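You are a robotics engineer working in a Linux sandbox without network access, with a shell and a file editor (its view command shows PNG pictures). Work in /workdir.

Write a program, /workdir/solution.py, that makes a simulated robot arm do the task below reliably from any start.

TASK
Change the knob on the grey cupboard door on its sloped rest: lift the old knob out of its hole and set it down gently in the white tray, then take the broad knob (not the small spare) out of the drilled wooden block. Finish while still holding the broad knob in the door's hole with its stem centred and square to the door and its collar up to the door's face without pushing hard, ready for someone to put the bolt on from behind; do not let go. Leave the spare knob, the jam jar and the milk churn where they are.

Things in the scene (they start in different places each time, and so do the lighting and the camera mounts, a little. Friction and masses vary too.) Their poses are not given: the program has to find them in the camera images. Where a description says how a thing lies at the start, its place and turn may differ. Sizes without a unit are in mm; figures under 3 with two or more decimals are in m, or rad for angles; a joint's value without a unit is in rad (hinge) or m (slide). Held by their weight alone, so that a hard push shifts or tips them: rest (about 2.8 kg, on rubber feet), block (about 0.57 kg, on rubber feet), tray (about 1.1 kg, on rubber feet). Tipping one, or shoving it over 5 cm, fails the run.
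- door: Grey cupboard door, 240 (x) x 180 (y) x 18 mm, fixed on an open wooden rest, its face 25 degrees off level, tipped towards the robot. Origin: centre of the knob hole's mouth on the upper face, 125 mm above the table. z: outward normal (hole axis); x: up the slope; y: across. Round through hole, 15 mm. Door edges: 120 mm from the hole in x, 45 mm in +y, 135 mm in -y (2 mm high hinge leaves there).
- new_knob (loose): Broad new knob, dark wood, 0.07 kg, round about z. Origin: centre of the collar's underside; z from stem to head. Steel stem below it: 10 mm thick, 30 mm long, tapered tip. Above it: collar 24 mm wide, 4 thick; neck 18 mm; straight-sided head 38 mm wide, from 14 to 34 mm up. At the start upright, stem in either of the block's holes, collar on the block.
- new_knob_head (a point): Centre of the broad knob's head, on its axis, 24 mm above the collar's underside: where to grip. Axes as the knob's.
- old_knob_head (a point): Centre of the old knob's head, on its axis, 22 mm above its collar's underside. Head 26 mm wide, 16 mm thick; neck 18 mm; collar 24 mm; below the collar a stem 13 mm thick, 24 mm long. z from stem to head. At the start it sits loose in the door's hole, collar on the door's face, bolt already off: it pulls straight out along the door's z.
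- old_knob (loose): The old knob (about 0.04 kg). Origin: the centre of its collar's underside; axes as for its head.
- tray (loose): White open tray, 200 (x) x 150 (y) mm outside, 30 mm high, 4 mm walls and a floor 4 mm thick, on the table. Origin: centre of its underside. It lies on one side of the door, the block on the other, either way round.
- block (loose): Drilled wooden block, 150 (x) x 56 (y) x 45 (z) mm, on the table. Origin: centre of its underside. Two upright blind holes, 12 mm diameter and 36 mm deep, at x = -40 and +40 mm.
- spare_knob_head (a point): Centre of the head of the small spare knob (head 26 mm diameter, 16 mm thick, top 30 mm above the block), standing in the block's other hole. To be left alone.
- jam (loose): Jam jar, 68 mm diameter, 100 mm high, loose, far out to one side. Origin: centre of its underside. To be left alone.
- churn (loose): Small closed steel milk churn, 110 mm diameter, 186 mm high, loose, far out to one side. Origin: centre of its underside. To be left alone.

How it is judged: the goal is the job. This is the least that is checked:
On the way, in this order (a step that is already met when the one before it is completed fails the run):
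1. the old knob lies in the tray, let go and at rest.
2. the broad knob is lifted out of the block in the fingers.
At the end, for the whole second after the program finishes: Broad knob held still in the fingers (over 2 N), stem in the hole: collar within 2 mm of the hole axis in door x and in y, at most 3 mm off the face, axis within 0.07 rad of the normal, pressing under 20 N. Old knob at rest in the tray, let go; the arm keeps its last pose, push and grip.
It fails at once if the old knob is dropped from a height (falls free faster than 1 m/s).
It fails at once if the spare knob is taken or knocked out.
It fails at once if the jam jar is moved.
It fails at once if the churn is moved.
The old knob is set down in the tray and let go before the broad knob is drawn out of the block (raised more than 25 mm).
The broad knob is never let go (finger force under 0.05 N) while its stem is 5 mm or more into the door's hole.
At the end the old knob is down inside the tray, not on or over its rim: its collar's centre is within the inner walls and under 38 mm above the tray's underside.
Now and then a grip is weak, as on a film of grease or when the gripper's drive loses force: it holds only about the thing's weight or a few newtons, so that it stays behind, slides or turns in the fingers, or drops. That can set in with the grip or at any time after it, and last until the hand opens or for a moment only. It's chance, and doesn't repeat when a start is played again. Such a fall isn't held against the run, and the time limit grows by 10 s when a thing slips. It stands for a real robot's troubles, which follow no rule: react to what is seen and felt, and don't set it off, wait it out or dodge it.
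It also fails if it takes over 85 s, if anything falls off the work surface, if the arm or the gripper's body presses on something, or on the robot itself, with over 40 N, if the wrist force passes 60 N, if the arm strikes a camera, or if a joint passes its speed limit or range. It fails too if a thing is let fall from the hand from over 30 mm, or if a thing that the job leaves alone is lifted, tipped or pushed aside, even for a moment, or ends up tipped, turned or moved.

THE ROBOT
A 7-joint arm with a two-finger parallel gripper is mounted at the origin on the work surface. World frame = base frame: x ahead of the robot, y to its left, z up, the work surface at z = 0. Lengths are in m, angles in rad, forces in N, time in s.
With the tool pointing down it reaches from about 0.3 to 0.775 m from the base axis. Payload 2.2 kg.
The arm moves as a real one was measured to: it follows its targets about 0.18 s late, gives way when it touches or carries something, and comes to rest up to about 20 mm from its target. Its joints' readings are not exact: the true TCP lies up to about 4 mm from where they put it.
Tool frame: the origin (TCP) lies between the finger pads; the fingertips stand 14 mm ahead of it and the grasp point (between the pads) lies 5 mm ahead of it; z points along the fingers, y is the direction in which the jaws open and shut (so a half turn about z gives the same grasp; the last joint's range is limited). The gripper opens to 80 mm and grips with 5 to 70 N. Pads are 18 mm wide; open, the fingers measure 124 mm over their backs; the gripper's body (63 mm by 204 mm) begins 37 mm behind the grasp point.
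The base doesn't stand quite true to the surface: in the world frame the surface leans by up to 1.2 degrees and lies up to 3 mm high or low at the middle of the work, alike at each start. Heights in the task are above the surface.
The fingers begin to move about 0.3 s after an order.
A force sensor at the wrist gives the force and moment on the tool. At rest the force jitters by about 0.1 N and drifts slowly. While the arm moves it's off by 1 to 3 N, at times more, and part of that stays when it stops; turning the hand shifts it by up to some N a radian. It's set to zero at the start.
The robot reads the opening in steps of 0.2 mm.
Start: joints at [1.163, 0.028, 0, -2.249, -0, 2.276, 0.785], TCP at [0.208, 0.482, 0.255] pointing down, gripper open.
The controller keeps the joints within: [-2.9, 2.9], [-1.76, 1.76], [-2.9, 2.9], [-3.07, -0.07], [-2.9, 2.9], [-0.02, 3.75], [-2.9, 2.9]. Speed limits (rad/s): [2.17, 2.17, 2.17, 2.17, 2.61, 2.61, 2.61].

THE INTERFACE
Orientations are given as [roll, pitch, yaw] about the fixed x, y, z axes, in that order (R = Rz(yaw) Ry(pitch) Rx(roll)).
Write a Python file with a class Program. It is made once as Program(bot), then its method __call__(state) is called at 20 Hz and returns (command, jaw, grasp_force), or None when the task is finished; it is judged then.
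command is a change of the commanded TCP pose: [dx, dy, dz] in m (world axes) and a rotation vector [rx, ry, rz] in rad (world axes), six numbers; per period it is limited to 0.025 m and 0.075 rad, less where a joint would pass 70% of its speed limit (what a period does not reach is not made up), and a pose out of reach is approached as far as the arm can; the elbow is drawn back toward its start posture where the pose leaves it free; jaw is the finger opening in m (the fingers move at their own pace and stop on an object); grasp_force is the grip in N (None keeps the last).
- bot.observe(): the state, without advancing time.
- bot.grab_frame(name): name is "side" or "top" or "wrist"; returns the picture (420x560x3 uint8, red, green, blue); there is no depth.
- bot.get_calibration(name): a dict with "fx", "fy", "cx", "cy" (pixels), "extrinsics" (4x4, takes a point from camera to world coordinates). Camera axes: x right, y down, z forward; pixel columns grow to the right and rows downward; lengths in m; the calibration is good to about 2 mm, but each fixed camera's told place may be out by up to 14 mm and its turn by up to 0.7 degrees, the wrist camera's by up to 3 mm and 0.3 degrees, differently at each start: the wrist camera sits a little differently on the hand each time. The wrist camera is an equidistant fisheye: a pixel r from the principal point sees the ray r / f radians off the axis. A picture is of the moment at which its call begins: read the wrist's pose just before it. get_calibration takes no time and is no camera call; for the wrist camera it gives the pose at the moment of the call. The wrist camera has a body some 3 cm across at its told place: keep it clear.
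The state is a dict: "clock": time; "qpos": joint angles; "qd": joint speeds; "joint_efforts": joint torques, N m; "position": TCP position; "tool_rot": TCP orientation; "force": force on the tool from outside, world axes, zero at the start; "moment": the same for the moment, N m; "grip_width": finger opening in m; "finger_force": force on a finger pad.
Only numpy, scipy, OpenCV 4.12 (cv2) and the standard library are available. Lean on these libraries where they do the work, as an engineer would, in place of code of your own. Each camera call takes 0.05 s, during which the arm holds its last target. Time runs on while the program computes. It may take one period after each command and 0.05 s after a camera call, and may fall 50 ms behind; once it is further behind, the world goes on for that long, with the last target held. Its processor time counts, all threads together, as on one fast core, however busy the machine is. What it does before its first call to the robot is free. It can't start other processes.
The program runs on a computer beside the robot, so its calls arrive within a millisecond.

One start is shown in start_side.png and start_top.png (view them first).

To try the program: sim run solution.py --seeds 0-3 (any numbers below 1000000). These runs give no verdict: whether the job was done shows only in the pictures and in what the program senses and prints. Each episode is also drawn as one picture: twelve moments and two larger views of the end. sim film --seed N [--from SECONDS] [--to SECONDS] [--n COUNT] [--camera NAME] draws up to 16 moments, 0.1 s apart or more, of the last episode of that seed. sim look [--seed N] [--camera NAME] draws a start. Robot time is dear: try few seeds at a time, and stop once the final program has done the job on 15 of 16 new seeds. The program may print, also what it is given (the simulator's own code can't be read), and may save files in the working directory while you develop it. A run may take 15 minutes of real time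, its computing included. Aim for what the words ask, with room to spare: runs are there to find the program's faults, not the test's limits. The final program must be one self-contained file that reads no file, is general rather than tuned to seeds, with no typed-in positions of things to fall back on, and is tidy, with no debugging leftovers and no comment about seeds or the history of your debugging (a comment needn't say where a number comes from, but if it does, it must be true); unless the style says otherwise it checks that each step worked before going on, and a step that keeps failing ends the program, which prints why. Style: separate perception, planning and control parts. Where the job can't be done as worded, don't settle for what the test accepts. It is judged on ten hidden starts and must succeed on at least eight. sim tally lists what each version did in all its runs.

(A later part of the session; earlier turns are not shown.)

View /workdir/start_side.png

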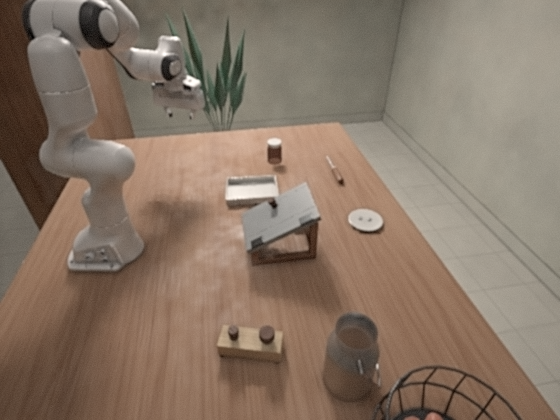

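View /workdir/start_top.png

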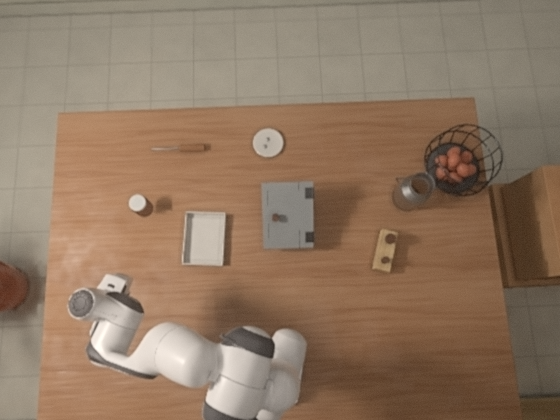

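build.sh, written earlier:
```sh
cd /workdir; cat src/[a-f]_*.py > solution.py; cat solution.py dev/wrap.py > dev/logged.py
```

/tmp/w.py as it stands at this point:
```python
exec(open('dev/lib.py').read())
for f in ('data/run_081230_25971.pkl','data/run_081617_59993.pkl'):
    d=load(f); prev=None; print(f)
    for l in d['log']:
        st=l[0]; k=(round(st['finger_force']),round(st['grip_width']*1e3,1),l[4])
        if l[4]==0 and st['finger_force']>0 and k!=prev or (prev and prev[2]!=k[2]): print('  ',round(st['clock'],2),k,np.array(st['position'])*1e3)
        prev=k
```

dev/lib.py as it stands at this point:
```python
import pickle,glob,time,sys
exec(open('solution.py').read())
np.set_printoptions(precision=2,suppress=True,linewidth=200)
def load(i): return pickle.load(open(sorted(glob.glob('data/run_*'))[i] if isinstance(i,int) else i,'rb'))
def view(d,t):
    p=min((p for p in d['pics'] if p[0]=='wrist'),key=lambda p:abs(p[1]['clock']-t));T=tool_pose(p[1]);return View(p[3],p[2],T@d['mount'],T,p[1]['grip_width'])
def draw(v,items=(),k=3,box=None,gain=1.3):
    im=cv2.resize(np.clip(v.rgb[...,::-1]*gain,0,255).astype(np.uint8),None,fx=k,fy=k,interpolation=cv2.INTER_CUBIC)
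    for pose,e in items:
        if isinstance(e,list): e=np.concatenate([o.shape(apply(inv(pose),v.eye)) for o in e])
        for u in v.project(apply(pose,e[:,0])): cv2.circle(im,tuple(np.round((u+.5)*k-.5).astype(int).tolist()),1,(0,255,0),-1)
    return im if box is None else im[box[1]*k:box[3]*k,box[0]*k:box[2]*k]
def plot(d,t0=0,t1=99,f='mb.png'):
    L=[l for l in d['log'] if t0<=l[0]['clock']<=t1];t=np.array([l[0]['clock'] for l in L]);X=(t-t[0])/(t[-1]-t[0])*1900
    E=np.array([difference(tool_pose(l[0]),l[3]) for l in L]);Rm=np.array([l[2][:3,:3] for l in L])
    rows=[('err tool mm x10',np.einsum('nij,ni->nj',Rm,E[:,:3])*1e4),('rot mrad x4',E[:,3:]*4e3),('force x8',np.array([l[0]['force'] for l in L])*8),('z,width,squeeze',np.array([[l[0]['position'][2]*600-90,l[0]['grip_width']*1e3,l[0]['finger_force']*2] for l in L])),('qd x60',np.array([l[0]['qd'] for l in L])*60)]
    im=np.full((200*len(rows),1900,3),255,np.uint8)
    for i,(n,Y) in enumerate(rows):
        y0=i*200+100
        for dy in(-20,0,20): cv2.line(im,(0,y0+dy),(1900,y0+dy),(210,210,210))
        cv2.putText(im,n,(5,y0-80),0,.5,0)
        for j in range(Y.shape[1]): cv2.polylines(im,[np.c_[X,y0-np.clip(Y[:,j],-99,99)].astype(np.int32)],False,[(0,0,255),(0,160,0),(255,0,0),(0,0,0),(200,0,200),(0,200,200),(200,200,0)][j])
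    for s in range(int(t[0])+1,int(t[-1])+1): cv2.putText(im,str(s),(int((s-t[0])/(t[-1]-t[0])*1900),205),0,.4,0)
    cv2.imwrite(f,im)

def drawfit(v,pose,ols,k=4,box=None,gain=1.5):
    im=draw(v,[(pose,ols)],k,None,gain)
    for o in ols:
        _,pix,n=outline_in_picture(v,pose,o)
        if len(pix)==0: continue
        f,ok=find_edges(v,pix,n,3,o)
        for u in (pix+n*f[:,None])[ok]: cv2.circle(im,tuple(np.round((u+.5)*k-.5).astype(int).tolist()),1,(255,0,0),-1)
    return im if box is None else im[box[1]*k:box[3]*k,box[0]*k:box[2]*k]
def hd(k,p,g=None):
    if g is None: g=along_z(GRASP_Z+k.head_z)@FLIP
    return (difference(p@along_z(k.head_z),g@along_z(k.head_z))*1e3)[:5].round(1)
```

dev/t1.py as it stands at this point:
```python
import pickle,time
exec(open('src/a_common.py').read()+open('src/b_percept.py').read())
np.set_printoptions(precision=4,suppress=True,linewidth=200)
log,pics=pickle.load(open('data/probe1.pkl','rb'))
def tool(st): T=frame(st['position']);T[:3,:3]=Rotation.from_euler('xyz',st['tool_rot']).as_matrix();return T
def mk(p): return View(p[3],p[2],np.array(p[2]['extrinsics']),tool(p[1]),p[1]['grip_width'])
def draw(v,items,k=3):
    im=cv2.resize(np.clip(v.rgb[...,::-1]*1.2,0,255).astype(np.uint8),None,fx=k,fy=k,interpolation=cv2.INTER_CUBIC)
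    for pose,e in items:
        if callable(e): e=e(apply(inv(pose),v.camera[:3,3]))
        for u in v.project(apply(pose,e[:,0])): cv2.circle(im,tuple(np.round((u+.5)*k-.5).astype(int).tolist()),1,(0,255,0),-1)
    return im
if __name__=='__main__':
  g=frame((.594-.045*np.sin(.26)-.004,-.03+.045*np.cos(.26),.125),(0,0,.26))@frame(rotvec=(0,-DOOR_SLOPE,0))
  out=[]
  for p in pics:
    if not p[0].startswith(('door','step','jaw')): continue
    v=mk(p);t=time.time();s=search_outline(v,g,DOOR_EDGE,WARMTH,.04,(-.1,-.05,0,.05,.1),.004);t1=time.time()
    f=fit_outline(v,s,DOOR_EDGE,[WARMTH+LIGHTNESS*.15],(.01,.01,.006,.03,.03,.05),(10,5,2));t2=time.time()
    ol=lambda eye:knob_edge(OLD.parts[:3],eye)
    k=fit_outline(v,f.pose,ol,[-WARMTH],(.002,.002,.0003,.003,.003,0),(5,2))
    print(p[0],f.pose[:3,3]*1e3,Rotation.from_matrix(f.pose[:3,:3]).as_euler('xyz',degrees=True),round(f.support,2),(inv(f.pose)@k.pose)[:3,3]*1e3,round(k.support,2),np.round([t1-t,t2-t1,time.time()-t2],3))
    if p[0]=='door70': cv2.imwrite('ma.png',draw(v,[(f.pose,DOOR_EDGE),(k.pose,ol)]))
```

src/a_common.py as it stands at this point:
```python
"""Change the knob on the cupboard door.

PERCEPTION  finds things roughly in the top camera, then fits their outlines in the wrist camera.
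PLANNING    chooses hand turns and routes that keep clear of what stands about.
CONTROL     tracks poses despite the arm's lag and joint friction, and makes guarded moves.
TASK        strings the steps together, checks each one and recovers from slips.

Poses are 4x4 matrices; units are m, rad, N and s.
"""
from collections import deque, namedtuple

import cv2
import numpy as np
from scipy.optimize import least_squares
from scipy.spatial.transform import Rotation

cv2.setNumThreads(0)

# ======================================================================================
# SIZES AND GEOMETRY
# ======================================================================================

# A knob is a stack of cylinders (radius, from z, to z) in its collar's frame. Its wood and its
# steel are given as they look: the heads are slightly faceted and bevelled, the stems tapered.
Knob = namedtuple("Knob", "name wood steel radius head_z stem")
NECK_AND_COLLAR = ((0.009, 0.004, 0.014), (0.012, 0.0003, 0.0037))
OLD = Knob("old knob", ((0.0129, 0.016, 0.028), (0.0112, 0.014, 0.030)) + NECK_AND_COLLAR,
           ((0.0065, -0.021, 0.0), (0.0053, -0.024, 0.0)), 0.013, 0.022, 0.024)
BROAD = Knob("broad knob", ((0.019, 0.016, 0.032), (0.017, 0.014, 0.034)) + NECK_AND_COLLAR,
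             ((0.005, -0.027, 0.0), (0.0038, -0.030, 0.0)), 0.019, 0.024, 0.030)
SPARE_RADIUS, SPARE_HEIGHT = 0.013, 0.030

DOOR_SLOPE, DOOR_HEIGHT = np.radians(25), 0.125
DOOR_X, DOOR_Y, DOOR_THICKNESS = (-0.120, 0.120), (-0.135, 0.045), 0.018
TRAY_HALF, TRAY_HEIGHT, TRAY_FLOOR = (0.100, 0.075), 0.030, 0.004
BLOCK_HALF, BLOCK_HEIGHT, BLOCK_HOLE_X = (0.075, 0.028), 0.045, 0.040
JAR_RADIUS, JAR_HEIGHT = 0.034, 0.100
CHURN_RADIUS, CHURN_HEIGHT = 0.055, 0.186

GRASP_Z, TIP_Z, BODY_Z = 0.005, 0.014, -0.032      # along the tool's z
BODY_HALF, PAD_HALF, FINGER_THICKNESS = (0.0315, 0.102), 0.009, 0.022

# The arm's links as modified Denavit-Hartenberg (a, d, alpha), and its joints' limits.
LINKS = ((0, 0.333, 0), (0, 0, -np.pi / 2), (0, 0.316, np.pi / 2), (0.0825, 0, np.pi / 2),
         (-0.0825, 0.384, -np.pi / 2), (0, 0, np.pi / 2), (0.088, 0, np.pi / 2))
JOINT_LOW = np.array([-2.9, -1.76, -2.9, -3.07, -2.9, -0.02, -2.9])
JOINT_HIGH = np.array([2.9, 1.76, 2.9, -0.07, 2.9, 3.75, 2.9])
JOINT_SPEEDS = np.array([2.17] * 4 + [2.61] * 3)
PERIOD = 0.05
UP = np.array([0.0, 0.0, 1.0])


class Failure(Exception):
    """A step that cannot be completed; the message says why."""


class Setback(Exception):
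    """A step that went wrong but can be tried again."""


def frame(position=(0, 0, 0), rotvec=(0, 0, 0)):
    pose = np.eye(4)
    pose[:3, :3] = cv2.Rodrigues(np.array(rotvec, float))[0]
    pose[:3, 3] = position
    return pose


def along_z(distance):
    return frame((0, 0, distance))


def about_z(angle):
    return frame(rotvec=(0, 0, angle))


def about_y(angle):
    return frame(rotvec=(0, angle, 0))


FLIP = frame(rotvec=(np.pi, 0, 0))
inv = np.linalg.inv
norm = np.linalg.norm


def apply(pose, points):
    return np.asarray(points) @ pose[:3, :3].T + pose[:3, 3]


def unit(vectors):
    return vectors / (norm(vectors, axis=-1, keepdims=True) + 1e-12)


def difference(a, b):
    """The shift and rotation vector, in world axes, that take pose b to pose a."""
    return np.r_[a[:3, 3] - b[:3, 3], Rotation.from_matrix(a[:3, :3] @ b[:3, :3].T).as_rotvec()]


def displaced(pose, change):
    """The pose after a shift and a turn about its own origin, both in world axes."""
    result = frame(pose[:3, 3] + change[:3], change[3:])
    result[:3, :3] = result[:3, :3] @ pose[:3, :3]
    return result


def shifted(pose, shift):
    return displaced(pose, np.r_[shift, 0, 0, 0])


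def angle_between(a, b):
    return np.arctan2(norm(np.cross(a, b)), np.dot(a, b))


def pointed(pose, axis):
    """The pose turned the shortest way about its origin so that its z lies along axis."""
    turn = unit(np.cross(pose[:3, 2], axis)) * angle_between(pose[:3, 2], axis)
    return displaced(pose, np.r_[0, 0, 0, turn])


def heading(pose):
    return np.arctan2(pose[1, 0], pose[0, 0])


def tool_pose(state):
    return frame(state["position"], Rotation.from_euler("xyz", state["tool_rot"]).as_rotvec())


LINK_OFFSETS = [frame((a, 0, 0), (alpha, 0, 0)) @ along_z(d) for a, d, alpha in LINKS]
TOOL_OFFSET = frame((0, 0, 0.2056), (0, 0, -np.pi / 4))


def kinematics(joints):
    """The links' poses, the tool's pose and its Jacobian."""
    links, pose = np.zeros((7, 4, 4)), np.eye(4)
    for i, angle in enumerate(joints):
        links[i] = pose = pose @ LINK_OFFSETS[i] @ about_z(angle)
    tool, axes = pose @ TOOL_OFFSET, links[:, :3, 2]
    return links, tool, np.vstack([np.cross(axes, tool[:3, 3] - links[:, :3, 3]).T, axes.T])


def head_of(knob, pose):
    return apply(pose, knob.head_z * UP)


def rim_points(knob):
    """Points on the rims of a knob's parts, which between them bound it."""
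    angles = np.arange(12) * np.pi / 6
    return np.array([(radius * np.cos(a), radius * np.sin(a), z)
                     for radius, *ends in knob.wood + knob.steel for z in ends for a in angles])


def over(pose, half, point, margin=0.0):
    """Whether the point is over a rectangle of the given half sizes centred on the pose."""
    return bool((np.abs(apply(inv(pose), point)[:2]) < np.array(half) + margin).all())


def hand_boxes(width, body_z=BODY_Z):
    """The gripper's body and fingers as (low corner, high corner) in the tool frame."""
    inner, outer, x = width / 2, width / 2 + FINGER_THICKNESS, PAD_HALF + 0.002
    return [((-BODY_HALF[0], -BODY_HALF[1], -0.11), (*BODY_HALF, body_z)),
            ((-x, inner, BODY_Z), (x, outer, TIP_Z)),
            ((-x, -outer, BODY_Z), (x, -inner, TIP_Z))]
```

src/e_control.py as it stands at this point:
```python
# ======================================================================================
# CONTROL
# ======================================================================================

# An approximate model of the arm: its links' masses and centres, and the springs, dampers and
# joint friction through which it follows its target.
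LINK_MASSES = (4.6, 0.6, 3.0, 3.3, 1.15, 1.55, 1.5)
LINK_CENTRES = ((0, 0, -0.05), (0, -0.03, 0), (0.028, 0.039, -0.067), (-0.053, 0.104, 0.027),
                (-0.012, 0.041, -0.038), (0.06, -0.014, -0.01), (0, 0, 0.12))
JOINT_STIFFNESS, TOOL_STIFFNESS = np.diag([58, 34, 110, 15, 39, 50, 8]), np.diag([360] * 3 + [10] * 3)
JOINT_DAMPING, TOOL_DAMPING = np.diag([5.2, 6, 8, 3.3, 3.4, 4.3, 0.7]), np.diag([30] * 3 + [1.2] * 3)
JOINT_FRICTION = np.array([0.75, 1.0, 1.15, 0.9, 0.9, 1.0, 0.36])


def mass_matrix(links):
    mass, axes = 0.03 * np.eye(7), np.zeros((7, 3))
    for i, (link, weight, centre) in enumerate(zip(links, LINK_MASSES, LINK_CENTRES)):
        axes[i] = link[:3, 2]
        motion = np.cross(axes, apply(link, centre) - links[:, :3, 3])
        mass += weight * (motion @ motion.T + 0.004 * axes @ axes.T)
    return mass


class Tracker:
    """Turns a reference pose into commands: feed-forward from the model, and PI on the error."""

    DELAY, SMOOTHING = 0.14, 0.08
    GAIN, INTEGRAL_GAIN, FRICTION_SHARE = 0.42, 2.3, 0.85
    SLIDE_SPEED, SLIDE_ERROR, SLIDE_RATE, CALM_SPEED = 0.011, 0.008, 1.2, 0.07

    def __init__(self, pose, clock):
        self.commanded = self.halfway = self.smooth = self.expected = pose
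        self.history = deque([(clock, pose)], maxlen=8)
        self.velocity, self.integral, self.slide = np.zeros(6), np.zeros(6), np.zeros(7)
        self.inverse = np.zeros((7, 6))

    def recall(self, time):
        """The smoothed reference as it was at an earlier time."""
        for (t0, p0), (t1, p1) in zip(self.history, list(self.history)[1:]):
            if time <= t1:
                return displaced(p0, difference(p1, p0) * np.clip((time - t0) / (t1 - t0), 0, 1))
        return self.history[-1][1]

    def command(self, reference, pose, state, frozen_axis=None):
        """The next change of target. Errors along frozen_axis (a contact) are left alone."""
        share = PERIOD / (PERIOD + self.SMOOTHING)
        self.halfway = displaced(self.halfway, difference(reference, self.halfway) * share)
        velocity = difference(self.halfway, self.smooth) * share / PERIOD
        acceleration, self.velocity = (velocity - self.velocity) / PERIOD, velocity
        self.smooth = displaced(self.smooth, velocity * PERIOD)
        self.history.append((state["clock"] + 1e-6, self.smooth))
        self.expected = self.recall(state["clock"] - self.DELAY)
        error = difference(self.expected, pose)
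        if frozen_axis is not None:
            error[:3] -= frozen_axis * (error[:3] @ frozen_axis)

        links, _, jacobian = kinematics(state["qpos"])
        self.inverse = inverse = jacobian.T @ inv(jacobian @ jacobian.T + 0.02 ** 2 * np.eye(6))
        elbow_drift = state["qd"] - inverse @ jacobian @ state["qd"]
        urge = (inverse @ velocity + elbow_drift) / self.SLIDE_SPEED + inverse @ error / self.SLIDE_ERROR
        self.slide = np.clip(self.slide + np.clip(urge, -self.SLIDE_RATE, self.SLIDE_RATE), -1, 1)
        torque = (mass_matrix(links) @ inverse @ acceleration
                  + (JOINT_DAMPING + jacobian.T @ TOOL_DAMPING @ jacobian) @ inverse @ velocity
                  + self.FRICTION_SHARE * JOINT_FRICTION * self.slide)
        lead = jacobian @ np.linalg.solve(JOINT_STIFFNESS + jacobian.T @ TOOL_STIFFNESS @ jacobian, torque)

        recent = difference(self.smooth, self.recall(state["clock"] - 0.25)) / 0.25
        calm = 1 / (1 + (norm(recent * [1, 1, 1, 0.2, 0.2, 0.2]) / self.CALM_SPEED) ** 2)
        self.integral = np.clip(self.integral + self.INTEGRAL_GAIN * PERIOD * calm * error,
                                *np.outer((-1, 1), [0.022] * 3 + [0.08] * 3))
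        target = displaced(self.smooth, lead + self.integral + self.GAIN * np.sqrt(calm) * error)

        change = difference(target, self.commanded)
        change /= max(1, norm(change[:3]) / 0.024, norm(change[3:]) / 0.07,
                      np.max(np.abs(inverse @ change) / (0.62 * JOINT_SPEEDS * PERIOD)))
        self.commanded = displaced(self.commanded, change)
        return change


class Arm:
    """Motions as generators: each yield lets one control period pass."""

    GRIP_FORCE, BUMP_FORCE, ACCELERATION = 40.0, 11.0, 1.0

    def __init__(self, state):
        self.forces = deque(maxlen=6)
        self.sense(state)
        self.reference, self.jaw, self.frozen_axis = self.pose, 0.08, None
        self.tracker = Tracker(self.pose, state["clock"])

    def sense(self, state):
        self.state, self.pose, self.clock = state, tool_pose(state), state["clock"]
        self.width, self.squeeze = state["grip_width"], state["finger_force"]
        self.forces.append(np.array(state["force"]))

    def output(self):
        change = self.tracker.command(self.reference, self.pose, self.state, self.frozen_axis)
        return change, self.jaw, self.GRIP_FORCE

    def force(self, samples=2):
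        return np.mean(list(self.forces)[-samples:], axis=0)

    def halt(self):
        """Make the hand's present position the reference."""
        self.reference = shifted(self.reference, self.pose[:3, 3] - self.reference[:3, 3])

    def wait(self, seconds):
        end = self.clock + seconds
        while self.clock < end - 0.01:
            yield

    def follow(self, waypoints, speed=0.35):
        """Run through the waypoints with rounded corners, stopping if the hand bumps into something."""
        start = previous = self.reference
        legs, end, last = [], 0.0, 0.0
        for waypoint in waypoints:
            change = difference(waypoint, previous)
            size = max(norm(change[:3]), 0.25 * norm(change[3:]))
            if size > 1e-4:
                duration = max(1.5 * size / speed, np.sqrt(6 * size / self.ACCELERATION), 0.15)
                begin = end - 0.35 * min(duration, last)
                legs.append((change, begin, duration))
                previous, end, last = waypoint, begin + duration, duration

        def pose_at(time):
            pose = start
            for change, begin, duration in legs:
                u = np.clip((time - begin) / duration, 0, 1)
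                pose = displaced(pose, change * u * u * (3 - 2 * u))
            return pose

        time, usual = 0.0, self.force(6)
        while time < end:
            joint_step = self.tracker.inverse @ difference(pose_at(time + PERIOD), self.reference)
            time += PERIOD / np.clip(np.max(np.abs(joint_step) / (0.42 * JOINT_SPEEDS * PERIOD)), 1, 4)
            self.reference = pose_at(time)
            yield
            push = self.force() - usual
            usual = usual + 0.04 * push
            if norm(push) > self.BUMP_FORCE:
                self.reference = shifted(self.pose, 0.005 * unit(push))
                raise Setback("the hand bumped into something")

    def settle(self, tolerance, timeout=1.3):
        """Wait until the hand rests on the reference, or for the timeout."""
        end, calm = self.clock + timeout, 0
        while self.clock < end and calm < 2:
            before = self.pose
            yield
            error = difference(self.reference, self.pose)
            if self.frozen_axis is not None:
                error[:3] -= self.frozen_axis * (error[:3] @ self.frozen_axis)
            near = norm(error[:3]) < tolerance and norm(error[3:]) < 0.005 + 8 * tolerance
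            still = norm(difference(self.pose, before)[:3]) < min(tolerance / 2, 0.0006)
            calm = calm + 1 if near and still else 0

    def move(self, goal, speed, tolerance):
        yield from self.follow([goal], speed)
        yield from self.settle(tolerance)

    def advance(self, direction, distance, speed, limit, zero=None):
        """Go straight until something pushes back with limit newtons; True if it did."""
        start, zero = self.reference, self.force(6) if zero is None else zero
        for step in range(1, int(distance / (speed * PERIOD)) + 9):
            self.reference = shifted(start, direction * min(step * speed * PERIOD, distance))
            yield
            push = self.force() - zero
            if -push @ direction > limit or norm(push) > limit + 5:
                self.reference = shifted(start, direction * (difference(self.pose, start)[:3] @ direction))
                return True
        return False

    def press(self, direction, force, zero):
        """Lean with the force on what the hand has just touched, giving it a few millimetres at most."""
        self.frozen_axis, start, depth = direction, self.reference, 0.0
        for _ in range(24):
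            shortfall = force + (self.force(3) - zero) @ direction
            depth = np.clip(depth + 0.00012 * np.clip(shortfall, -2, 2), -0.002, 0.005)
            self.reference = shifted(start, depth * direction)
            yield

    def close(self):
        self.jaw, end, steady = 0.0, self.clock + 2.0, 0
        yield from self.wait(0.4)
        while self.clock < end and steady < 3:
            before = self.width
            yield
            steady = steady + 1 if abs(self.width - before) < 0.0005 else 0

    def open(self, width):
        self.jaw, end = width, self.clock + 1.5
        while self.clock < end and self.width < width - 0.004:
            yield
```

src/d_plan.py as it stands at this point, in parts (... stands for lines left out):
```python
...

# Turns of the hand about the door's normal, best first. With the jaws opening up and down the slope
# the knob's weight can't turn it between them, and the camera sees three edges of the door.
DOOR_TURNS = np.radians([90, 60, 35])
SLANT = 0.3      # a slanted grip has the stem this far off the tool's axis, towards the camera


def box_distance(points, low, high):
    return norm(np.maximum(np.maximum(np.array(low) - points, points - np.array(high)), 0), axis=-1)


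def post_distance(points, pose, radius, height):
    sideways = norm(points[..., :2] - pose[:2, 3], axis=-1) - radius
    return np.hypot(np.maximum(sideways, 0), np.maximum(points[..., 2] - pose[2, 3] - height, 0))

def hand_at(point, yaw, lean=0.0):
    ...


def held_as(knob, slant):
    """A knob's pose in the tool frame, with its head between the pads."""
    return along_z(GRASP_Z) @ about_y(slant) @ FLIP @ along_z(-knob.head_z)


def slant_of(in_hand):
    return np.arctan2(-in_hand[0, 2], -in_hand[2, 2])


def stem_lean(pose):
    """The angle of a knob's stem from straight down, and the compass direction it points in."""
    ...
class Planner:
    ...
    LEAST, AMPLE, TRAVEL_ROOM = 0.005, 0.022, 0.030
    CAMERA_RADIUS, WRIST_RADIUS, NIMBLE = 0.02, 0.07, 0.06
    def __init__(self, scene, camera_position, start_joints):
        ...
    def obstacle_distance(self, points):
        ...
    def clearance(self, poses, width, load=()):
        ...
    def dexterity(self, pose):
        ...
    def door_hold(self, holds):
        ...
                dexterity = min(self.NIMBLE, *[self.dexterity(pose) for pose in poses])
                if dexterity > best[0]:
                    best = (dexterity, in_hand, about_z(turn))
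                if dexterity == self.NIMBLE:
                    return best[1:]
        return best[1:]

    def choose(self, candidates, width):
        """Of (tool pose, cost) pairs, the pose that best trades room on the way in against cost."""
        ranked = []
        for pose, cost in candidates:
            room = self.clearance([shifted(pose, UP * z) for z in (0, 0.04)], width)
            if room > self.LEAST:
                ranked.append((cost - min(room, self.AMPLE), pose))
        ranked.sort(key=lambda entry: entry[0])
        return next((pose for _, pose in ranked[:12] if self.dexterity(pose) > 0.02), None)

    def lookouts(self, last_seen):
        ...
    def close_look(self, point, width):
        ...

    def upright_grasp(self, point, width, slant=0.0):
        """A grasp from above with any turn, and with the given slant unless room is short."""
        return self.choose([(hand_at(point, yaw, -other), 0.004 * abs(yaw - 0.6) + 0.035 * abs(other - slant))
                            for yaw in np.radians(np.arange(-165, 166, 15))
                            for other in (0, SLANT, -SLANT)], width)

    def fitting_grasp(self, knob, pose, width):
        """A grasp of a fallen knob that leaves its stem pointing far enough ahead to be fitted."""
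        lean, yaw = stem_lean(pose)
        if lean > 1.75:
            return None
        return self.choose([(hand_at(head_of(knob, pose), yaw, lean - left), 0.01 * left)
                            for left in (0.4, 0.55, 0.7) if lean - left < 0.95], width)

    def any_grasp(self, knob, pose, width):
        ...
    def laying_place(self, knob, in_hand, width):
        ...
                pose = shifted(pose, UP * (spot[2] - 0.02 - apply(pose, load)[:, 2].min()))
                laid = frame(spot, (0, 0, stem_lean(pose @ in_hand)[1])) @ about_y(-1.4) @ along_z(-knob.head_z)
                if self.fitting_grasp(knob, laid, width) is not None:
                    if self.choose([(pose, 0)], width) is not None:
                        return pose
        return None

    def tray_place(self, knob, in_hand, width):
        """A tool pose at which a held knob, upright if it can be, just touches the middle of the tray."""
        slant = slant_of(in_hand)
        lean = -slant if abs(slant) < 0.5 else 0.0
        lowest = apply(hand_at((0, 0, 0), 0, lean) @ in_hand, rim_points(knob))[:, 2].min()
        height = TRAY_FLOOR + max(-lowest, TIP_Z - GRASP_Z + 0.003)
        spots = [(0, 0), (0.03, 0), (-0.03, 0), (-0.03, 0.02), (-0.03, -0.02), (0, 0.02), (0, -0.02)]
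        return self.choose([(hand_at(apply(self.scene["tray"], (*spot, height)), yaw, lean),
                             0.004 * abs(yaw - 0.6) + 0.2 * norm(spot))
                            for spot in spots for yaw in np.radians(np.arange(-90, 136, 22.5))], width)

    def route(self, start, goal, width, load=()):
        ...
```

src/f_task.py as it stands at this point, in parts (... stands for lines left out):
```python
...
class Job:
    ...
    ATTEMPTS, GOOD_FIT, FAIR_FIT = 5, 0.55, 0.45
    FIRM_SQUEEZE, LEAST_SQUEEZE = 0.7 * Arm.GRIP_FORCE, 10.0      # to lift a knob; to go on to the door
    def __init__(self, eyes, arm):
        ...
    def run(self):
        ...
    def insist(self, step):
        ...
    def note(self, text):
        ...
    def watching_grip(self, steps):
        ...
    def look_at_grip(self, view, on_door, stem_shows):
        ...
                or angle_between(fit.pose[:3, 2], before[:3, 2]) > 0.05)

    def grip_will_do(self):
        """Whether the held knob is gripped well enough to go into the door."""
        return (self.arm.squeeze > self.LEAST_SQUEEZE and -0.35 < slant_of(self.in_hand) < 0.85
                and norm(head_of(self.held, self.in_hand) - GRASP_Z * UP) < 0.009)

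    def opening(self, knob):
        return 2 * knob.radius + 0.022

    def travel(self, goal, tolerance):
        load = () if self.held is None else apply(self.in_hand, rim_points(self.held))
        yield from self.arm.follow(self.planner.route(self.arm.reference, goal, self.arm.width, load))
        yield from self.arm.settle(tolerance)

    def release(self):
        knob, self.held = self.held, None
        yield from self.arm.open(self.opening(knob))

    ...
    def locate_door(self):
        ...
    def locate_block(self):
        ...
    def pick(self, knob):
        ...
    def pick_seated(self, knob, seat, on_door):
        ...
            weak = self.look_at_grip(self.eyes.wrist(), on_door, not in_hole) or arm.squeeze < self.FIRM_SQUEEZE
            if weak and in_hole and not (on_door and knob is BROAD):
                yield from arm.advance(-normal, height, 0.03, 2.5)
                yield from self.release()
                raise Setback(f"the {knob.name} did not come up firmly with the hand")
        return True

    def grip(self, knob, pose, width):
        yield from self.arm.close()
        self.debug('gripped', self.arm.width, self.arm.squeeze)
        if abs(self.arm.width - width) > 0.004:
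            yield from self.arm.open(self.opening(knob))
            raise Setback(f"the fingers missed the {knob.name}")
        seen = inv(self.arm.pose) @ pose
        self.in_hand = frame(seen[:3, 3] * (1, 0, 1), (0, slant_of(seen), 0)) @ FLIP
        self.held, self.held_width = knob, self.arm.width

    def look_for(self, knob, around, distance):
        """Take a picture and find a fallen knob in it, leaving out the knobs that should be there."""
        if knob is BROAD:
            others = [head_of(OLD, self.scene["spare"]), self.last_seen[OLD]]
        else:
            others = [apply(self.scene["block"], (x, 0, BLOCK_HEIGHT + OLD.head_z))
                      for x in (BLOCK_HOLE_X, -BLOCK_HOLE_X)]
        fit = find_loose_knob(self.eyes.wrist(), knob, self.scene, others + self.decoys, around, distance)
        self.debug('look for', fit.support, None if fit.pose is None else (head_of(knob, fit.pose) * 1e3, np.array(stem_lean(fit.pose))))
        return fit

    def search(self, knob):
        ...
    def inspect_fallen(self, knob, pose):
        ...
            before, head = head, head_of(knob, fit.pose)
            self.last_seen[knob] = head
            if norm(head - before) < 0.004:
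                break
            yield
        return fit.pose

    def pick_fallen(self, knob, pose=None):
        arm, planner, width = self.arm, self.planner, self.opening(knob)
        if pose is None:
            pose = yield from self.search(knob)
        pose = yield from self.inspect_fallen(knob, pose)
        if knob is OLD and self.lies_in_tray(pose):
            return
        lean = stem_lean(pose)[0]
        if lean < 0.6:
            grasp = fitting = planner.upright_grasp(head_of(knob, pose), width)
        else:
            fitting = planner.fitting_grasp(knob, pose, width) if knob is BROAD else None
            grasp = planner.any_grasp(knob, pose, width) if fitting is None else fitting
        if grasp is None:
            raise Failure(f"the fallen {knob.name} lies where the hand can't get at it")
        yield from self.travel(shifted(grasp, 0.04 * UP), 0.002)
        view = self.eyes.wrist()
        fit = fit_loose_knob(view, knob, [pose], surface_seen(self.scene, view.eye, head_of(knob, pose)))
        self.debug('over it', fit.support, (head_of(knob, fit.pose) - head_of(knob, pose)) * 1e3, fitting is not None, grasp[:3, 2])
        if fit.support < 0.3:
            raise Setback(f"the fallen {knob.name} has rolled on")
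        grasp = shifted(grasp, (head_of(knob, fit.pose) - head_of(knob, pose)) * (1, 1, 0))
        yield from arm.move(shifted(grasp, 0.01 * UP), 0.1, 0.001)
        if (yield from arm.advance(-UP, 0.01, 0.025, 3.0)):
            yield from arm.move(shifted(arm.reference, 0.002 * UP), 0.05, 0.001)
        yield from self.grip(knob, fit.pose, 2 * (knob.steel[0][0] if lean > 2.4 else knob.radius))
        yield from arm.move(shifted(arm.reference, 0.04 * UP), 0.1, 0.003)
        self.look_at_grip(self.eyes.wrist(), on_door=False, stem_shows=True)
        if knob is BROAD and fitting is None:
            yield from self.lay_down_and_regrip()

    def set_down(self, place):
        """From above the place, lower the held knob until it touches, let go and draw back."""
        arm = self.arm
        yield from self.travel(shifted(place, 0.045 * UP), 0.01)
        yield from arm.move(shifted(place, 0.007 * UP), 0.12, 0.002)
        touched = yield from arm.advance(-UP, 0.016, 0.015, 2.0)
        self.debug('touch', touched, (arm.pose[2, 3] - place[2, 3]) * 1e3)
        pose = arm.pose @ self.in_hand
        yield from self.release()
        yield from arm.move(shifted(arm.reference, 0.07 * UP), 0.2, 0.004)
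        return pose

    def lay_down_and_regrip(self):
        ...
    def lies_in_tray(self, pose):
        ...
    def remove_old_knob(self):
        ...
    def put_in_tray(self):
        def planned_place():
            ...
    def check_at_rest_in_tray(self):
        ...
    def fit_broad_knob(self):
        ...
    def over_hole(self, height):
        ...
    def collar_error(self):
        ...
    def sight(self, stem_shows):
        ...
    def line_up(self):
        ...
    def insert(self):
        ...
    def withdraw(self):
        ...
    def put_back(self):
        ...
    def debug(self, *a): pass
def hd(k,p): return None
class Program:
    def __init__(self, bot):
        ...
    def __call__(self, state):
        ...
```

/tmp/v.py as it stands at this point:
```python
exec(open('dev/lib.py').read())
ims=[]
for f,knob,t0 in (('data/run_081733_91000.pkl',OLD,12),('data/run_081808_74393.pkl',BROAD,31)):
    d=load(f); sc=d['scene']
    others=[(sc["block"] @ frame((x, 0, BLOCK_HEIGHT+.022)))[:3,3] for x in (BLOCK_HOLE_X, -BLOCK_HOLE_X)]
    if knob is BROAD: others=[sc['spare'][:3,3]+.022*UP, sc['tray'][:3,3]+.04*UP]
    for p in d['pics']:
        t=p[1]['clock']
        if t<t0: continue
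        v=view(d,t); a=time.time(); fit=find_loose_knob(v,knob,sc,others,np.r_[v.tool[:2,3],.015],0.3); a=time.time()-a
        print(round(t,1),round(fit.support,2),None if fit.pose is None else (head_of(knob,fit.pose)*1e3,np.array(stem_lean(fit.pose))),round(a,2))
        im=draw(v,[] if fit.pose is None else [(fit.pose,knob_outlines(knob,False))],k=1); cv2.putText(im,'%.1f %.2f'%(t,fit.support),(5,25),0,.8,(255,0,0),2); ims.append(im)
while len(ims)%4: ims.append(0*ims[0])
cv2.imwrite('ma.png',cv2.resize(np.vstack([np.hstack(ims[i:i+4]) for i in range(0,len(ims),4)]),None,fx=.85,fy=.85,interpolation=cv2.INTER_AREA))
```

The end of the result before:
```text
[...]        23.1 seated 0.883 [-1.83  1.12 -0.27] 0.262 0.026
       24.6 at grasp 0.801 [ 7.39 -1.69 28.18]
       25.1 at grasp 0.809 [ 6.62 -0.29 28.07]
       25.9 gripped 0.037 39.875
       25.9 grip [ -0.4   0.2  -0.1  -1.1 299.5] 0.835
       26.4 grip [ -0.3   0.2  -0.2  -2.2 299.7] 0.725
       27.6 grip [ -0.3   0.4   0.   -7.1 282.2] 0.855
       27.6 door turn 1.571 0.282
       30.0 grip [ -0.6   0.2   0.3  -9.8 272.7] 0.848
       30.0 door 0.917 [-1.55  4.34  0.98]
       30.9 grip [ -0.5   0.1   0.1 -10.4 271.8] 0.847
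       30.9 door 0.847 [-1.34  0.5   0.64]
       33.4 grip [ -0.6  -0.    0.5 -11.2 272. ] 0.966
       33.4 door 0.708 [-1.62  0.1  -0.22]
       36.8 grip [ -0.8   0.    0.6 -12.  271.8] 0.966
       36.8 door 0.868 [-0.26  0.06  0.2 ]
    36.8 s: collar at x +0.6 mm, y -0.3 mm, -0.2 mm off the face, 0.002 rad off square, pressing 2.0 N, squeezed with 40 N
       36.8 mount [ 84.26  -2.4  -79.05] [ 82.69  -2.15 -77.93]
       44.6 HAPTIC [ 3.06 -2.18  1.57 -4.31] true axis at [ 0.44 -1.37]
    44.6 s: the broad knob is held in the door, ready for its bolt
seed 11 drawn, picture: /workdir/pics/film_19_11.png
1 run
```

```bash
cd /workdir && cat > /tmp/w.py <<'E'
exec(open('dev/lib.py').read())
tips={'now':BROAD.steel,'a':((0.005,-0.027,0),(0.003,-0.030,0)),'b':((0.005,-0.0265,0),(0.004,-0.0285,0),(0.0022,-0.030,0)),'c':((0.005,-0.026,0),(0.0035,-0.029,0))}
R=[];ims=[]
for f in sorted(glob.glob('data/run_*')):
    d=load(f); L=d['log']
    if len(L)<600 or d.get('hand') is None or '081808' in f or '18043' in f: continue
    D=d['scene']['door']; H=d['hand']
    W=[p for p in d['pics'] if p[0]=='wrist' and p[1]['clock']>22]
    ts=[(p[1]['clock'],(inv(D)@tool_pose(p[1])@H)[:3,3]) for p in W]
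    t=[t for t,p in ts if norm(p[:2])<.012 and .05<p[2]<.08][-1]; v=view(d,t); s0=0.3 if slant_of(H)>.2 else 0
    r=[]
    for n,st in tips.items():
        k=BROAD._replace(steel=st); p=held_as(k,s0)
        for _ in range(3): p=fit_held_knob(v,k,p,True,True,.03).pose
        r.append((slant_of(p)-s0)*1e3)
    p=held_as(k,s0)
    for _ in range(3): p=fit_held_knob(v,k,p,True,False,.03).pose
    r.append((slant_of(p)-s0)*1e3)
    print(f[9:21],s0,np.array(r)); R.append(r)
    u=v.project(apply(v.tool@H,(0,0,-.02))).astype(int)
    ims.append(drawfit(v,v.tool@H,knob_outlines(BROAD,True),7,(u[0]-25,u[1]-25,u[0]+25,u[1]+45),1.3))
print(np.mean(R,0),np.std(R,0))
ims=ims[-10:]; cv2.imwrite('ma.png',np.vstack([np.hstack(ims[:5]),np.hstack(ims[5:])]))
ims=[]
for f in ('data/run_082808_1367.pkl','data/run_082808_18043.pkl'):
    d=load(f); ims.append(np.hstack([draw(view(d,p[1]['clock']),k=1) for p in d['pics'][-3:]])); print({k:np.r_[v[:3,3],heading(v)] for k,v in d['scene'].items()})
cv2.imwrite('mb.png',np.vstack(ims))
E
python3 /tmp/w.py
```

View /workdir/ma.png

View /workdir/mb.png

```text
080953_47059 0 [-22.2  -19.66 -12.7   -7.58 -22.46]
080953_4889. 0 [ 2.27  6.44 14.17 20.89  1.2 ]
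080953_8427. 0 [-19.54 -15.6   -9.62  -4.65 -22.27]
081146_63642 0 [-9.6  -4.95  1.69  8.39 -4.62]
081146_63649 0 [-5.99  1.54  6.75 12.99 -0.29]
081229_35991 0 [-9.27 -4.    2.68  9.37 -3.62]
081229_94107 0 [-22.18 -17.19 -11.6   -6.25 -39.76]
081230_25971 0 [17.   27.32 29.97 36.36  5.56]
081230_90199 0 [-7.76 -2.32  3.98 10.73 -8.3 ]
081617_19670 0.3 [-19.42  -5.06  -2.3    2.92 -36.16]
081617_59993 0.3 [-29.05 -14.13  -8.15  -6.53 -26.36]
082808_4638. 0 [-12.51  -3.9    0.95   6.53 -17.88]
082808_67707 0.3 [-28.95 -14.37  -8.81  -6.74 -23.28]
[-12.86  -5.07   0.54   5.88 -15.25] [12.4  12.01 11.45 12.43 14.03]
{'door': array([ 0.66,  0.09,  0.12, -0.19]), 'tray': array([0.49, 0.35, 0.  , 0.16]), 'block': array([ 0.59, -0.17,  0.  , -0.31]), 'jar': array([ 0.61, -0.53,  0.  ,  0.  ]), 'churn': array([0.65, 0.48, 0.  , 0.  ])}
{'door': array([0.55, 0.06, 0.12, 0.23]), 'tray': array([ 0.46, -0.26,  0.  , -0.29]), 'block': array([ 0.47,  0.4 , -0.  ,  0.1 ]), 'jar': array([0.47, 0.6 , 0.  , 0.  ]), 'churn': array([ 0.51, -0.55,  0.  ,  0.  ]), 'spare': array([0.43, 0.4 , 0.04, 0.1 ])}
```

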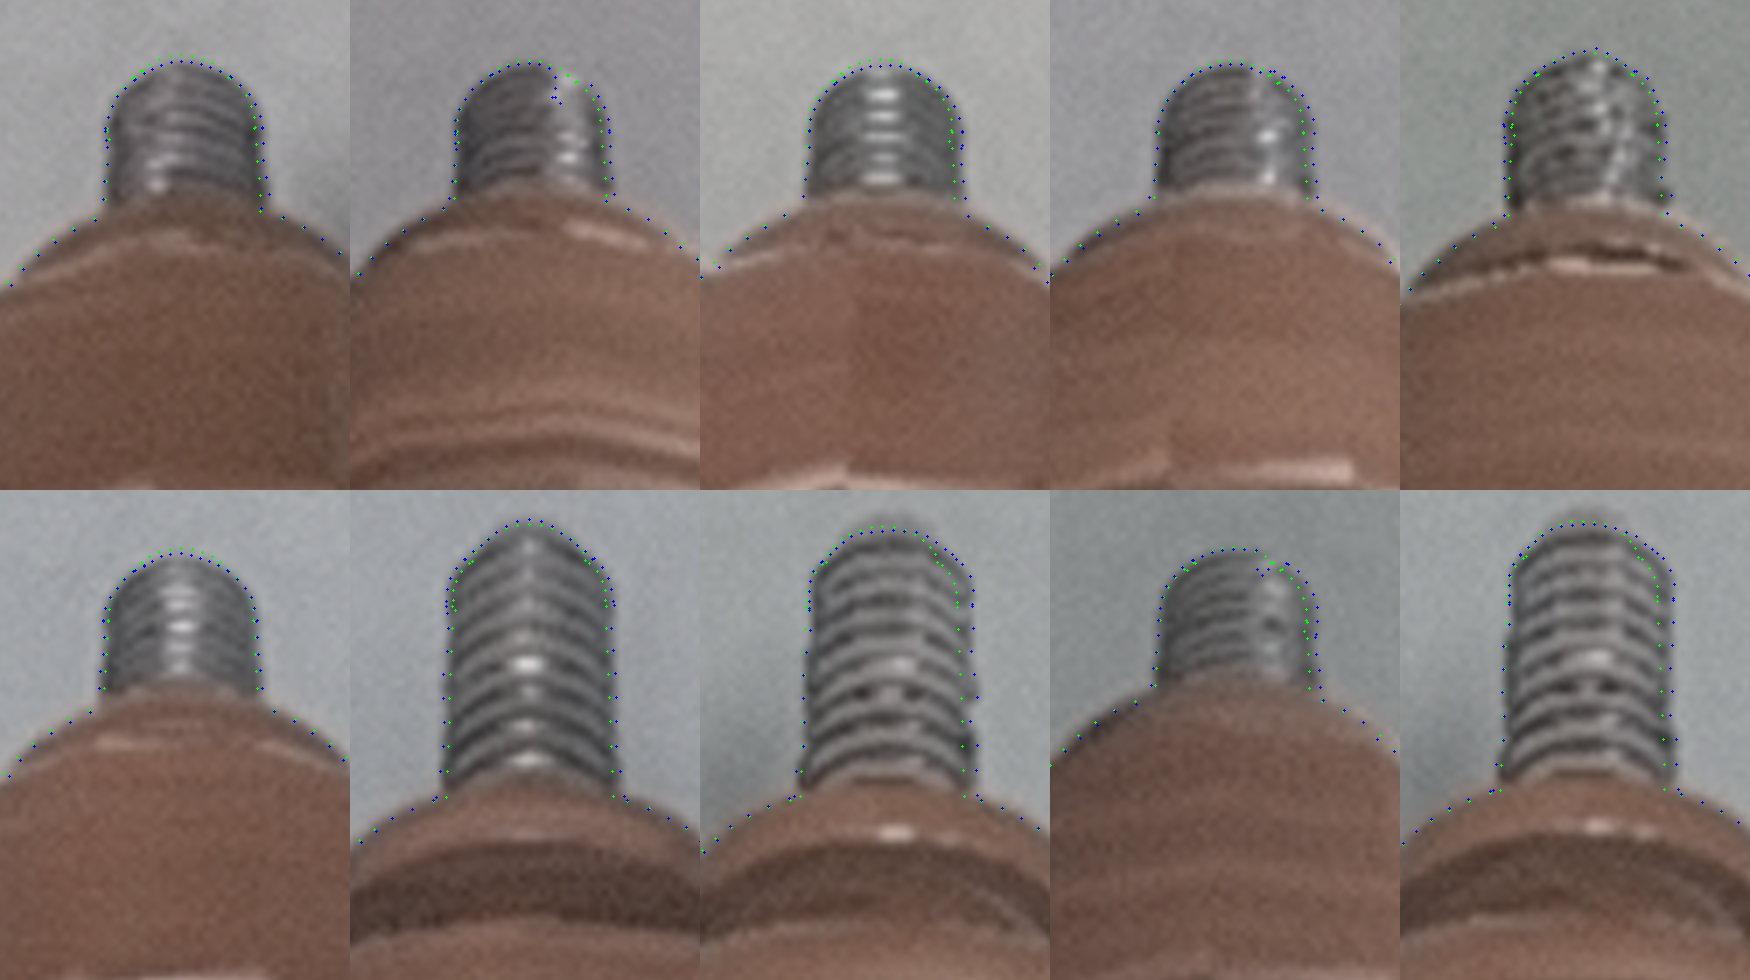

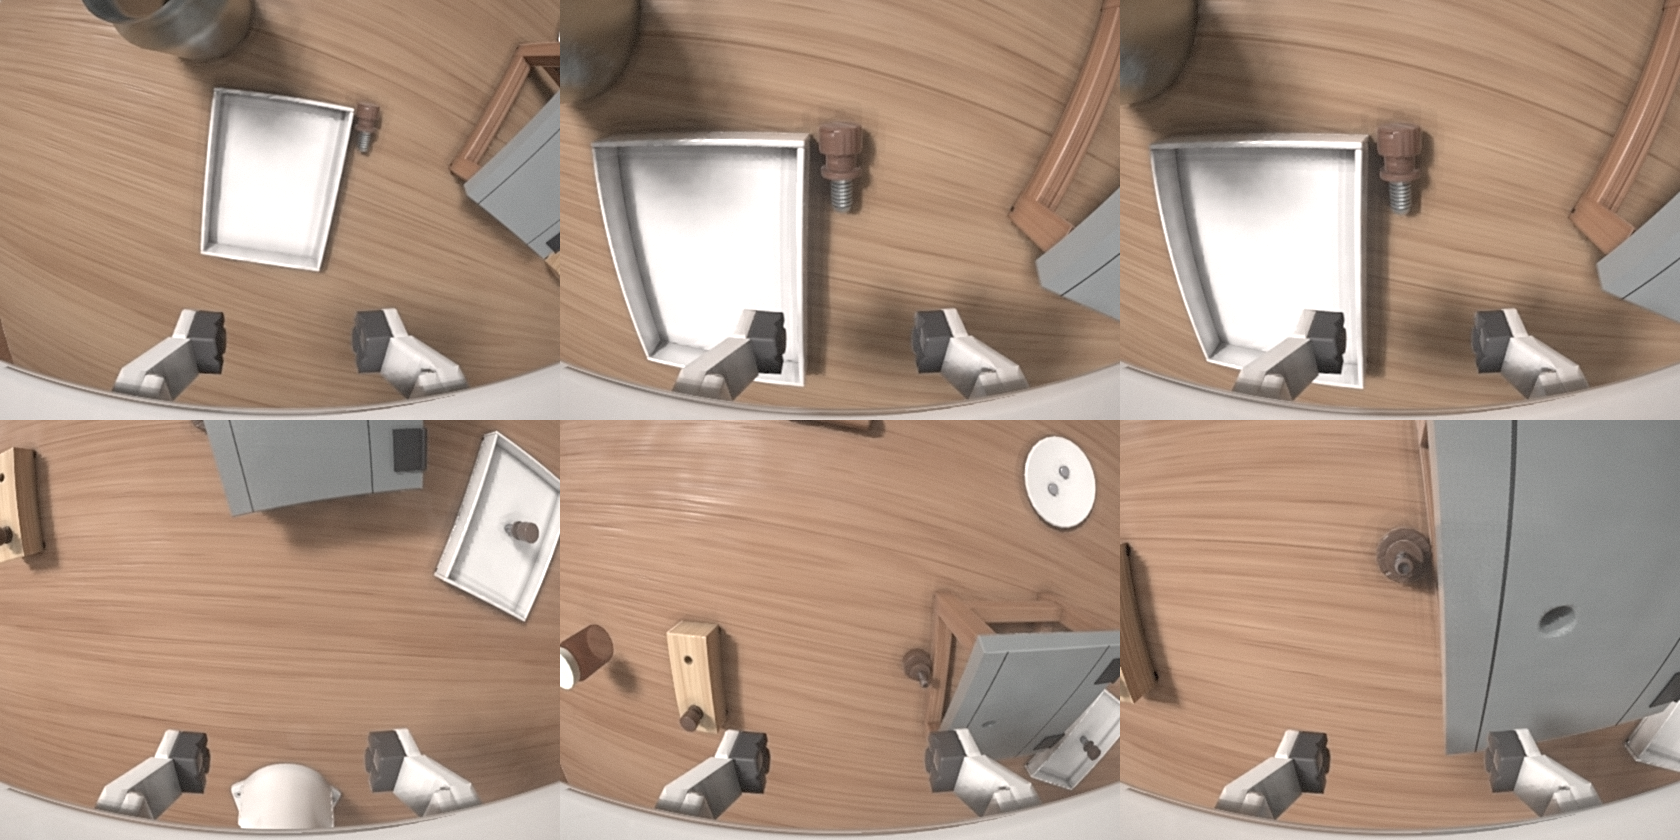

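```bash
cd /workdir && python3 - <<'E'
def sub(a,b,new,s): 
    i=s.index(a); j=s.index(b,i) if b else len(s); return s[:i]+new+s[j:]
s=open('src/a_common.py').read()
s=s.replace("((0.005, -0.027, 0.0), (0.0038, -0.030, 0.0)), 0.019, 0.024, 0.030)","((0.005, -0.0265, 0.0), (0.004, -0.0285, 0.0), (0.0022, -0.030, 0.0)), 0.019, 0.024, 0.030)")
s=s.replace("BODY_HALF, PAD_HALF, FINGER_THICKNESS = (0.0315, 0.102), 0.009, 0.022","BODY_HALF, PAD_HALF, FINGER_THICKNESS, FULL_OPENING = (0.0315, 0.102), 0.009, 0.022, 0.080")
open('src/a_common.py','w').write(s)

s=open('src/e_control.py').read()
s=s.replace("self.pose, 0.08, None","self.pose, FULL_OPENING, None")
open('src/e_control.py','w').write(s)

s=open('src/d_plan.py').read()
s=s.replace('''

def box_distance''','''
Grasp = namedtuple("Grasp", "pose opening width")      # the jaws' opening before, and once they grip


def box_distance''',1)
s=s.replace('''def slant_of(''','''def opening_for(width):
    return min(width + 0.022, FULL_OPENING)


def slant_of(''',1)
s=s.replace("def choose(self, candidates, width):","def choose(self, candidates, width, least=LEAST):").replace("if room > self.LEAST:","if room > least:")
s=sub('    def fitting_grasp','    def tray_place','''    def fitting_grasp(self, knob, pose):
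        """A grasp of a fallen knob's head that leaves its stem pointing far enough ahead to be fitted."""
        (lean, yaw), head, width = stem_lean(pose), head_of(knob, pose), 2 * knob.radius
        if lean < 0.6:
            tool = self.upright_grasp(head, opening_for(width))
        else:
            tool = self.choose([(hand_at(head, yaw, lean - left), 0.01 * left)
                                for left in (0.4, 0.55, 0.7) if lean - left < 0.95], opening_for(width))
        return None if tool is None else Grasp(tool, opening_for(width), width)

    def any_grasp(self, knob, pose):
        """Any grasp of a fallen knob: by its stem if that points up, else across its head or end to end."""
        lean, yaw = stem_lean(pose)
        head, length = head_of(knob, pose), knob.stem + knob.wood[1][2]
        if lean > 2.4:
            point, yaws = apply(pose, -0.5 * knob.stem * UP), np.radians(np.arange(-180, 180, 20))
            ways = [(point, yaws, 2 * knob.steel[0][0], 0.004)]
        else:
            middle = apply(pose, (length / 2 - knob.stem) * UP)
            middle[2] = apply(pose, rim_points(knob))[:, 2].min() + TIP_Z - GRASP_Z + 0.002
            ways = [(head + 0.002 * UP, (yaw, yaw + np.pi), 2 * knob.radius, 0.0),
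                    (middle, (yaw + np.pi / 2, yaw - np.pi / 2), length, 0.003)]
        for point, yaws, width, short in ways:
            for opening in (opening_for(width), width + 0.01):
                tool = self.choose([(hand_at(point, turn, tilt) @ along_z(-short * abs(tilt)), 0.015 * abs(tilt))
                                    for turn in yaws for tilt in np.arange(-3, 4) * 0.3], opening, 0.002)
                if tool is not None:
                    return Grasp(tool, opening, width)
        return None

    def laying_place(self, knob, in_hand, width):
        """Where to lay a badly held knob on the table so that it can be gripped for fitting."""
        load, table = apply(in_hand, rim_points(knob)), table_height(self.scene)
        lean = min(np.arange(-3, 4) * 0.32,
                   key=lambda a: abs(stem_lean(hand_at((0, 0, 0), 0, a) @ in_hand)[0] - 1.3) + 0.4 * abs(a))
        spots = np.mgrid[0.34:0.6:0.05, -0.36:0.37:0.06, table:table + 1].reshape(3, -1).T
        room = np.minimum(self.obstacle_distance(spots + 0.07 * UP), 0.2)
        free = [spot for spot in spots[np.argsort(-room)] if norm(spot[:2]) > 0.4
                and not any(over(self.scene[name], half, spot, 0.06)
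                            for name, half in (("tray", TRAY_HALF), ("block", BLOCK_HALF)))]
        for spot in free[:10]:
            for yaw in np.radians([90, 60, 120, -60, -90, 30, -30, 150, 0]):
                pose = hand_at(spot, yaw, lean)
                pose = shifted(pose, UP * max(table - apply(pose, load)[:, 2].min(), 0.017))
                laid = resting_poses(knob, frame(spot), stem_lean(pose @ in_hand)[1])[0]
                if self.choose([(pose, 0)], width) is not None and self.fitting_grasp(knob, laid):
                    return pose
        return None

''',s)
open('src/d_plan.py','w').write(s)

s=open('src/f_task.py').read()
s=sub('    def opening(','    def travel','''    def opening(self, knob):
        """How far the jaws must open to clear the knob's head, and what they hold now."""
        return opening_for(max(2 * knob.radius, self.held_width if self.held is knob else 0))

''',s)
s=s.replace('''        knob, self.held = self.held, None
        yield from self.arm.open(self.opening(knob))
''','''        opening, self.held = self.opening(self.held), None
        yield from self.arm.open(opening)
''')
s=sub('    def grip(self','    def look_for','''    def grip(self, knob, pose, width):
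        """Close the jaws on a knob seen at the pose. Gripped across its axis, it squares up to the pads."""
        opening = self.arm.jaw
        yield from self.arm.close()
        self.debug('gripped', self.arm.width, self.arm.squeeze)
        if abs(self.arm.width - width) > 0.005:
            yield from self.arm.open(opening)
            raise Setback(f"the fingers missed the {knob.name}")
        self.in_hand = seen = inv(self.arm.pose) @ pose
        if abs(seen[1, 2]) < 0.7:
            self.in_hand = frame(seen[:3, 3] * (1, 0, 1), (0, slant_of(seen), 0)) @ FLIP
        self.held, self.held_width = knob, self.arm.width

''',s)
s=sub('    def pick_fallen','    def set_down','''    def pick_fallen(self, knob, pose=None):
        arm = self.arm
        if pose is None:
            pose = yield from self.search(knob)
        pose = yield from self.inspect_fallen(knob, pose)
        if knob is OLD and self.lies_in_tray(pose):
            return
        fitting = self.planner.fitting_grasp(knob, pose) if knob is BROAD else None
        grasp = fitting or self.planner.any_grasp(knob, pose)
        if grasp is None:
            raise Failure(f"the fallen {knob.name} lies where the hand can't get at it")
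        arm.jaw = grasp.opening
        yield from self.travel(shifted(grasp.pose, 0.04 * UP), 0.002)
        view, head = self.eyes.wrist(), head_of(knob, pose)
        fit = fit_loose_knob(view, knob, [pose], surface_seen(self.scene, view.eye, head))
        self.debug('over it', fit.support, (head_of(knob, fit.pose) - head) * 1e3, fitting is not None, grasp.pose[:3, 2], grasp.width)
        if fit.support < 0.3:
            raise Setback(f"the fallen {knob.name} has rolled on")
        correction = (head_of(knob, fit.pose) - head) * (1, 1, 0)
        yield from arm.move(shifted(grasp.pose, correction + 0.012 * UP), 0.08, 0.001)
        if (yield from arm.advance(-UP, 0.012, 0.02, 3.0)):
            yield from arm.move(shifted(arm.reference, 0.0015 * UP), 0.05, 0.001)
        yield from self.grip(knob, fit.pose, grasp.width)
        yield from arm.move(shifted(arm.reference, 0.04 * UP), 0.1, 0.003)
        self.look_at_grip(self.eyes.wrist(), on_door=False, stem_shows=True)
        if knob is BROAD and fitting is None:
            yield from self.lay_down_and_regrip()

''',s)
open('src/f_task.py','w').write(s)
E
sh build.sh; cat > /tmp/w.py <<'E'
exec(open('dev/lib.py').read())
for f,knob in (('data/run_082808_1367.pkl',OLD),('data/run_082808_18043.pkl',BROAD),('data/run_081808_74393.pkl',BROAD),('data/run_081733_91000.pkl',OLD)):
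    d=load(f); sc=d['scene']; pl=Planner(sc,d['mount'][:3,3],np.array(d['log'][0][0]['qpos']))
    t={'082808_13':15,'082808_18':38,'081808_74':34.2,'081733_91':15.1}[f[9:18]]
    v=view(d,t); pose=find_loose_knob(v,knob,sc,[],np.r_[v.tool[:2,3]+(.05,0),.015],.1).pose
    a=time.time(); g=pl.fitting_grasp(knob,pose) if knob is BROAD else None; print(f,head_of(knob,pose)*1e3,stem_lean(pose),g is not None)
    g=g or pl.any_grasp(knob,pose); print('  ',time.time()-a,g and (g.pose[:3,3]*1e3,g.pose[:3,2],heading(g.pose),g.opening,g.width,pl.clearance([g.pose],g.opening),pl.dexterity(g.pose)))
    if g and knob is BROAD:
        a=time.time(); p=pl.laying_place(knob,inv(g.pose)@pose,.06); print('   lay',time.time()-a,None if p is None else (p[:3,3]*1e3,p[:3,2],heading(p),stem_lean(p@inv(g.pose)@pose)))
# coverage over random resting places
rng=np.random.default_rng(0)
for f in ('data/run_082808_18043.pkl','data/run_082808_4638.pkl'):
  d=load(f); sc=d['scene']; pl=Planner(sc,d['mount'][:3,3],np.array(d['log'][0][0]['qpos'])); c=[0,0,0];T=0
  for i in range(60):
    p=np.r_[rng.uniform(.3,.68),rng.uniform(-.3,.4),table_height(sc)]
    pose=resting_poses(BROAD,surface_seen(sc,p+UP,p),rng.uniform(-3.14,3.14))[0]
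    if pl.obstacle_distance(apply(pose,rim_points(BROAD))+.003*UP).min()<=0: continue
    a=time.time(); c[0 if pl.fitting_grasp(BROAD,pose) else 1 if pl.any_grasp(BROAD,pose) else 2]+=1; T=max(T,time.time()-a)
  print(c,T)
E
python3 /tmp/w.py
```

```text
data/run_082808_1367.pkl [593.27 280.28  13.2 ] (np.float64(1.3614262413309737), np.float64(-2.8064393071184632)) False
   0.029198169708251953 (array([595.93, 281.21,  19.33]), array([-0.53, -0.19, -0.83]), np.float64(0.3351533464713299), 0.036, 0.026, np.float64(0.0025286849980195314), np.float64(0.05005224249128116))
data/run_082808_18043.pkl [548.29 117.79   7.9 ] (np.float64(3.112851123812916), np.float64(1.7448215700622147)) False
   0.11016440391540527 None
data/run_081808_74393.pkl [555.55 146.91  15.72] (np.float64(1.2281922072485585), np.float64(1.2813622274682788)) False
   0.028512239456176758 None
data/run_081733_91000.pkl [671.68 254.06  11.18] (np.float64(1.3889589007426744), np.float64(-0.09343395066877315)) False
   0.015123367309570312 (array([671.68, 254.06,  18.18]), array([-0., -0., -1.]), np.float64(-0.09343395066877315), 0.048, 0.026, np.float64(0.012655185053802656), np.float64(0.12987109393515087))
[9, 33, 13] 0.051290273666381836
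[9, 28, 10] 0.04654645919799805
```

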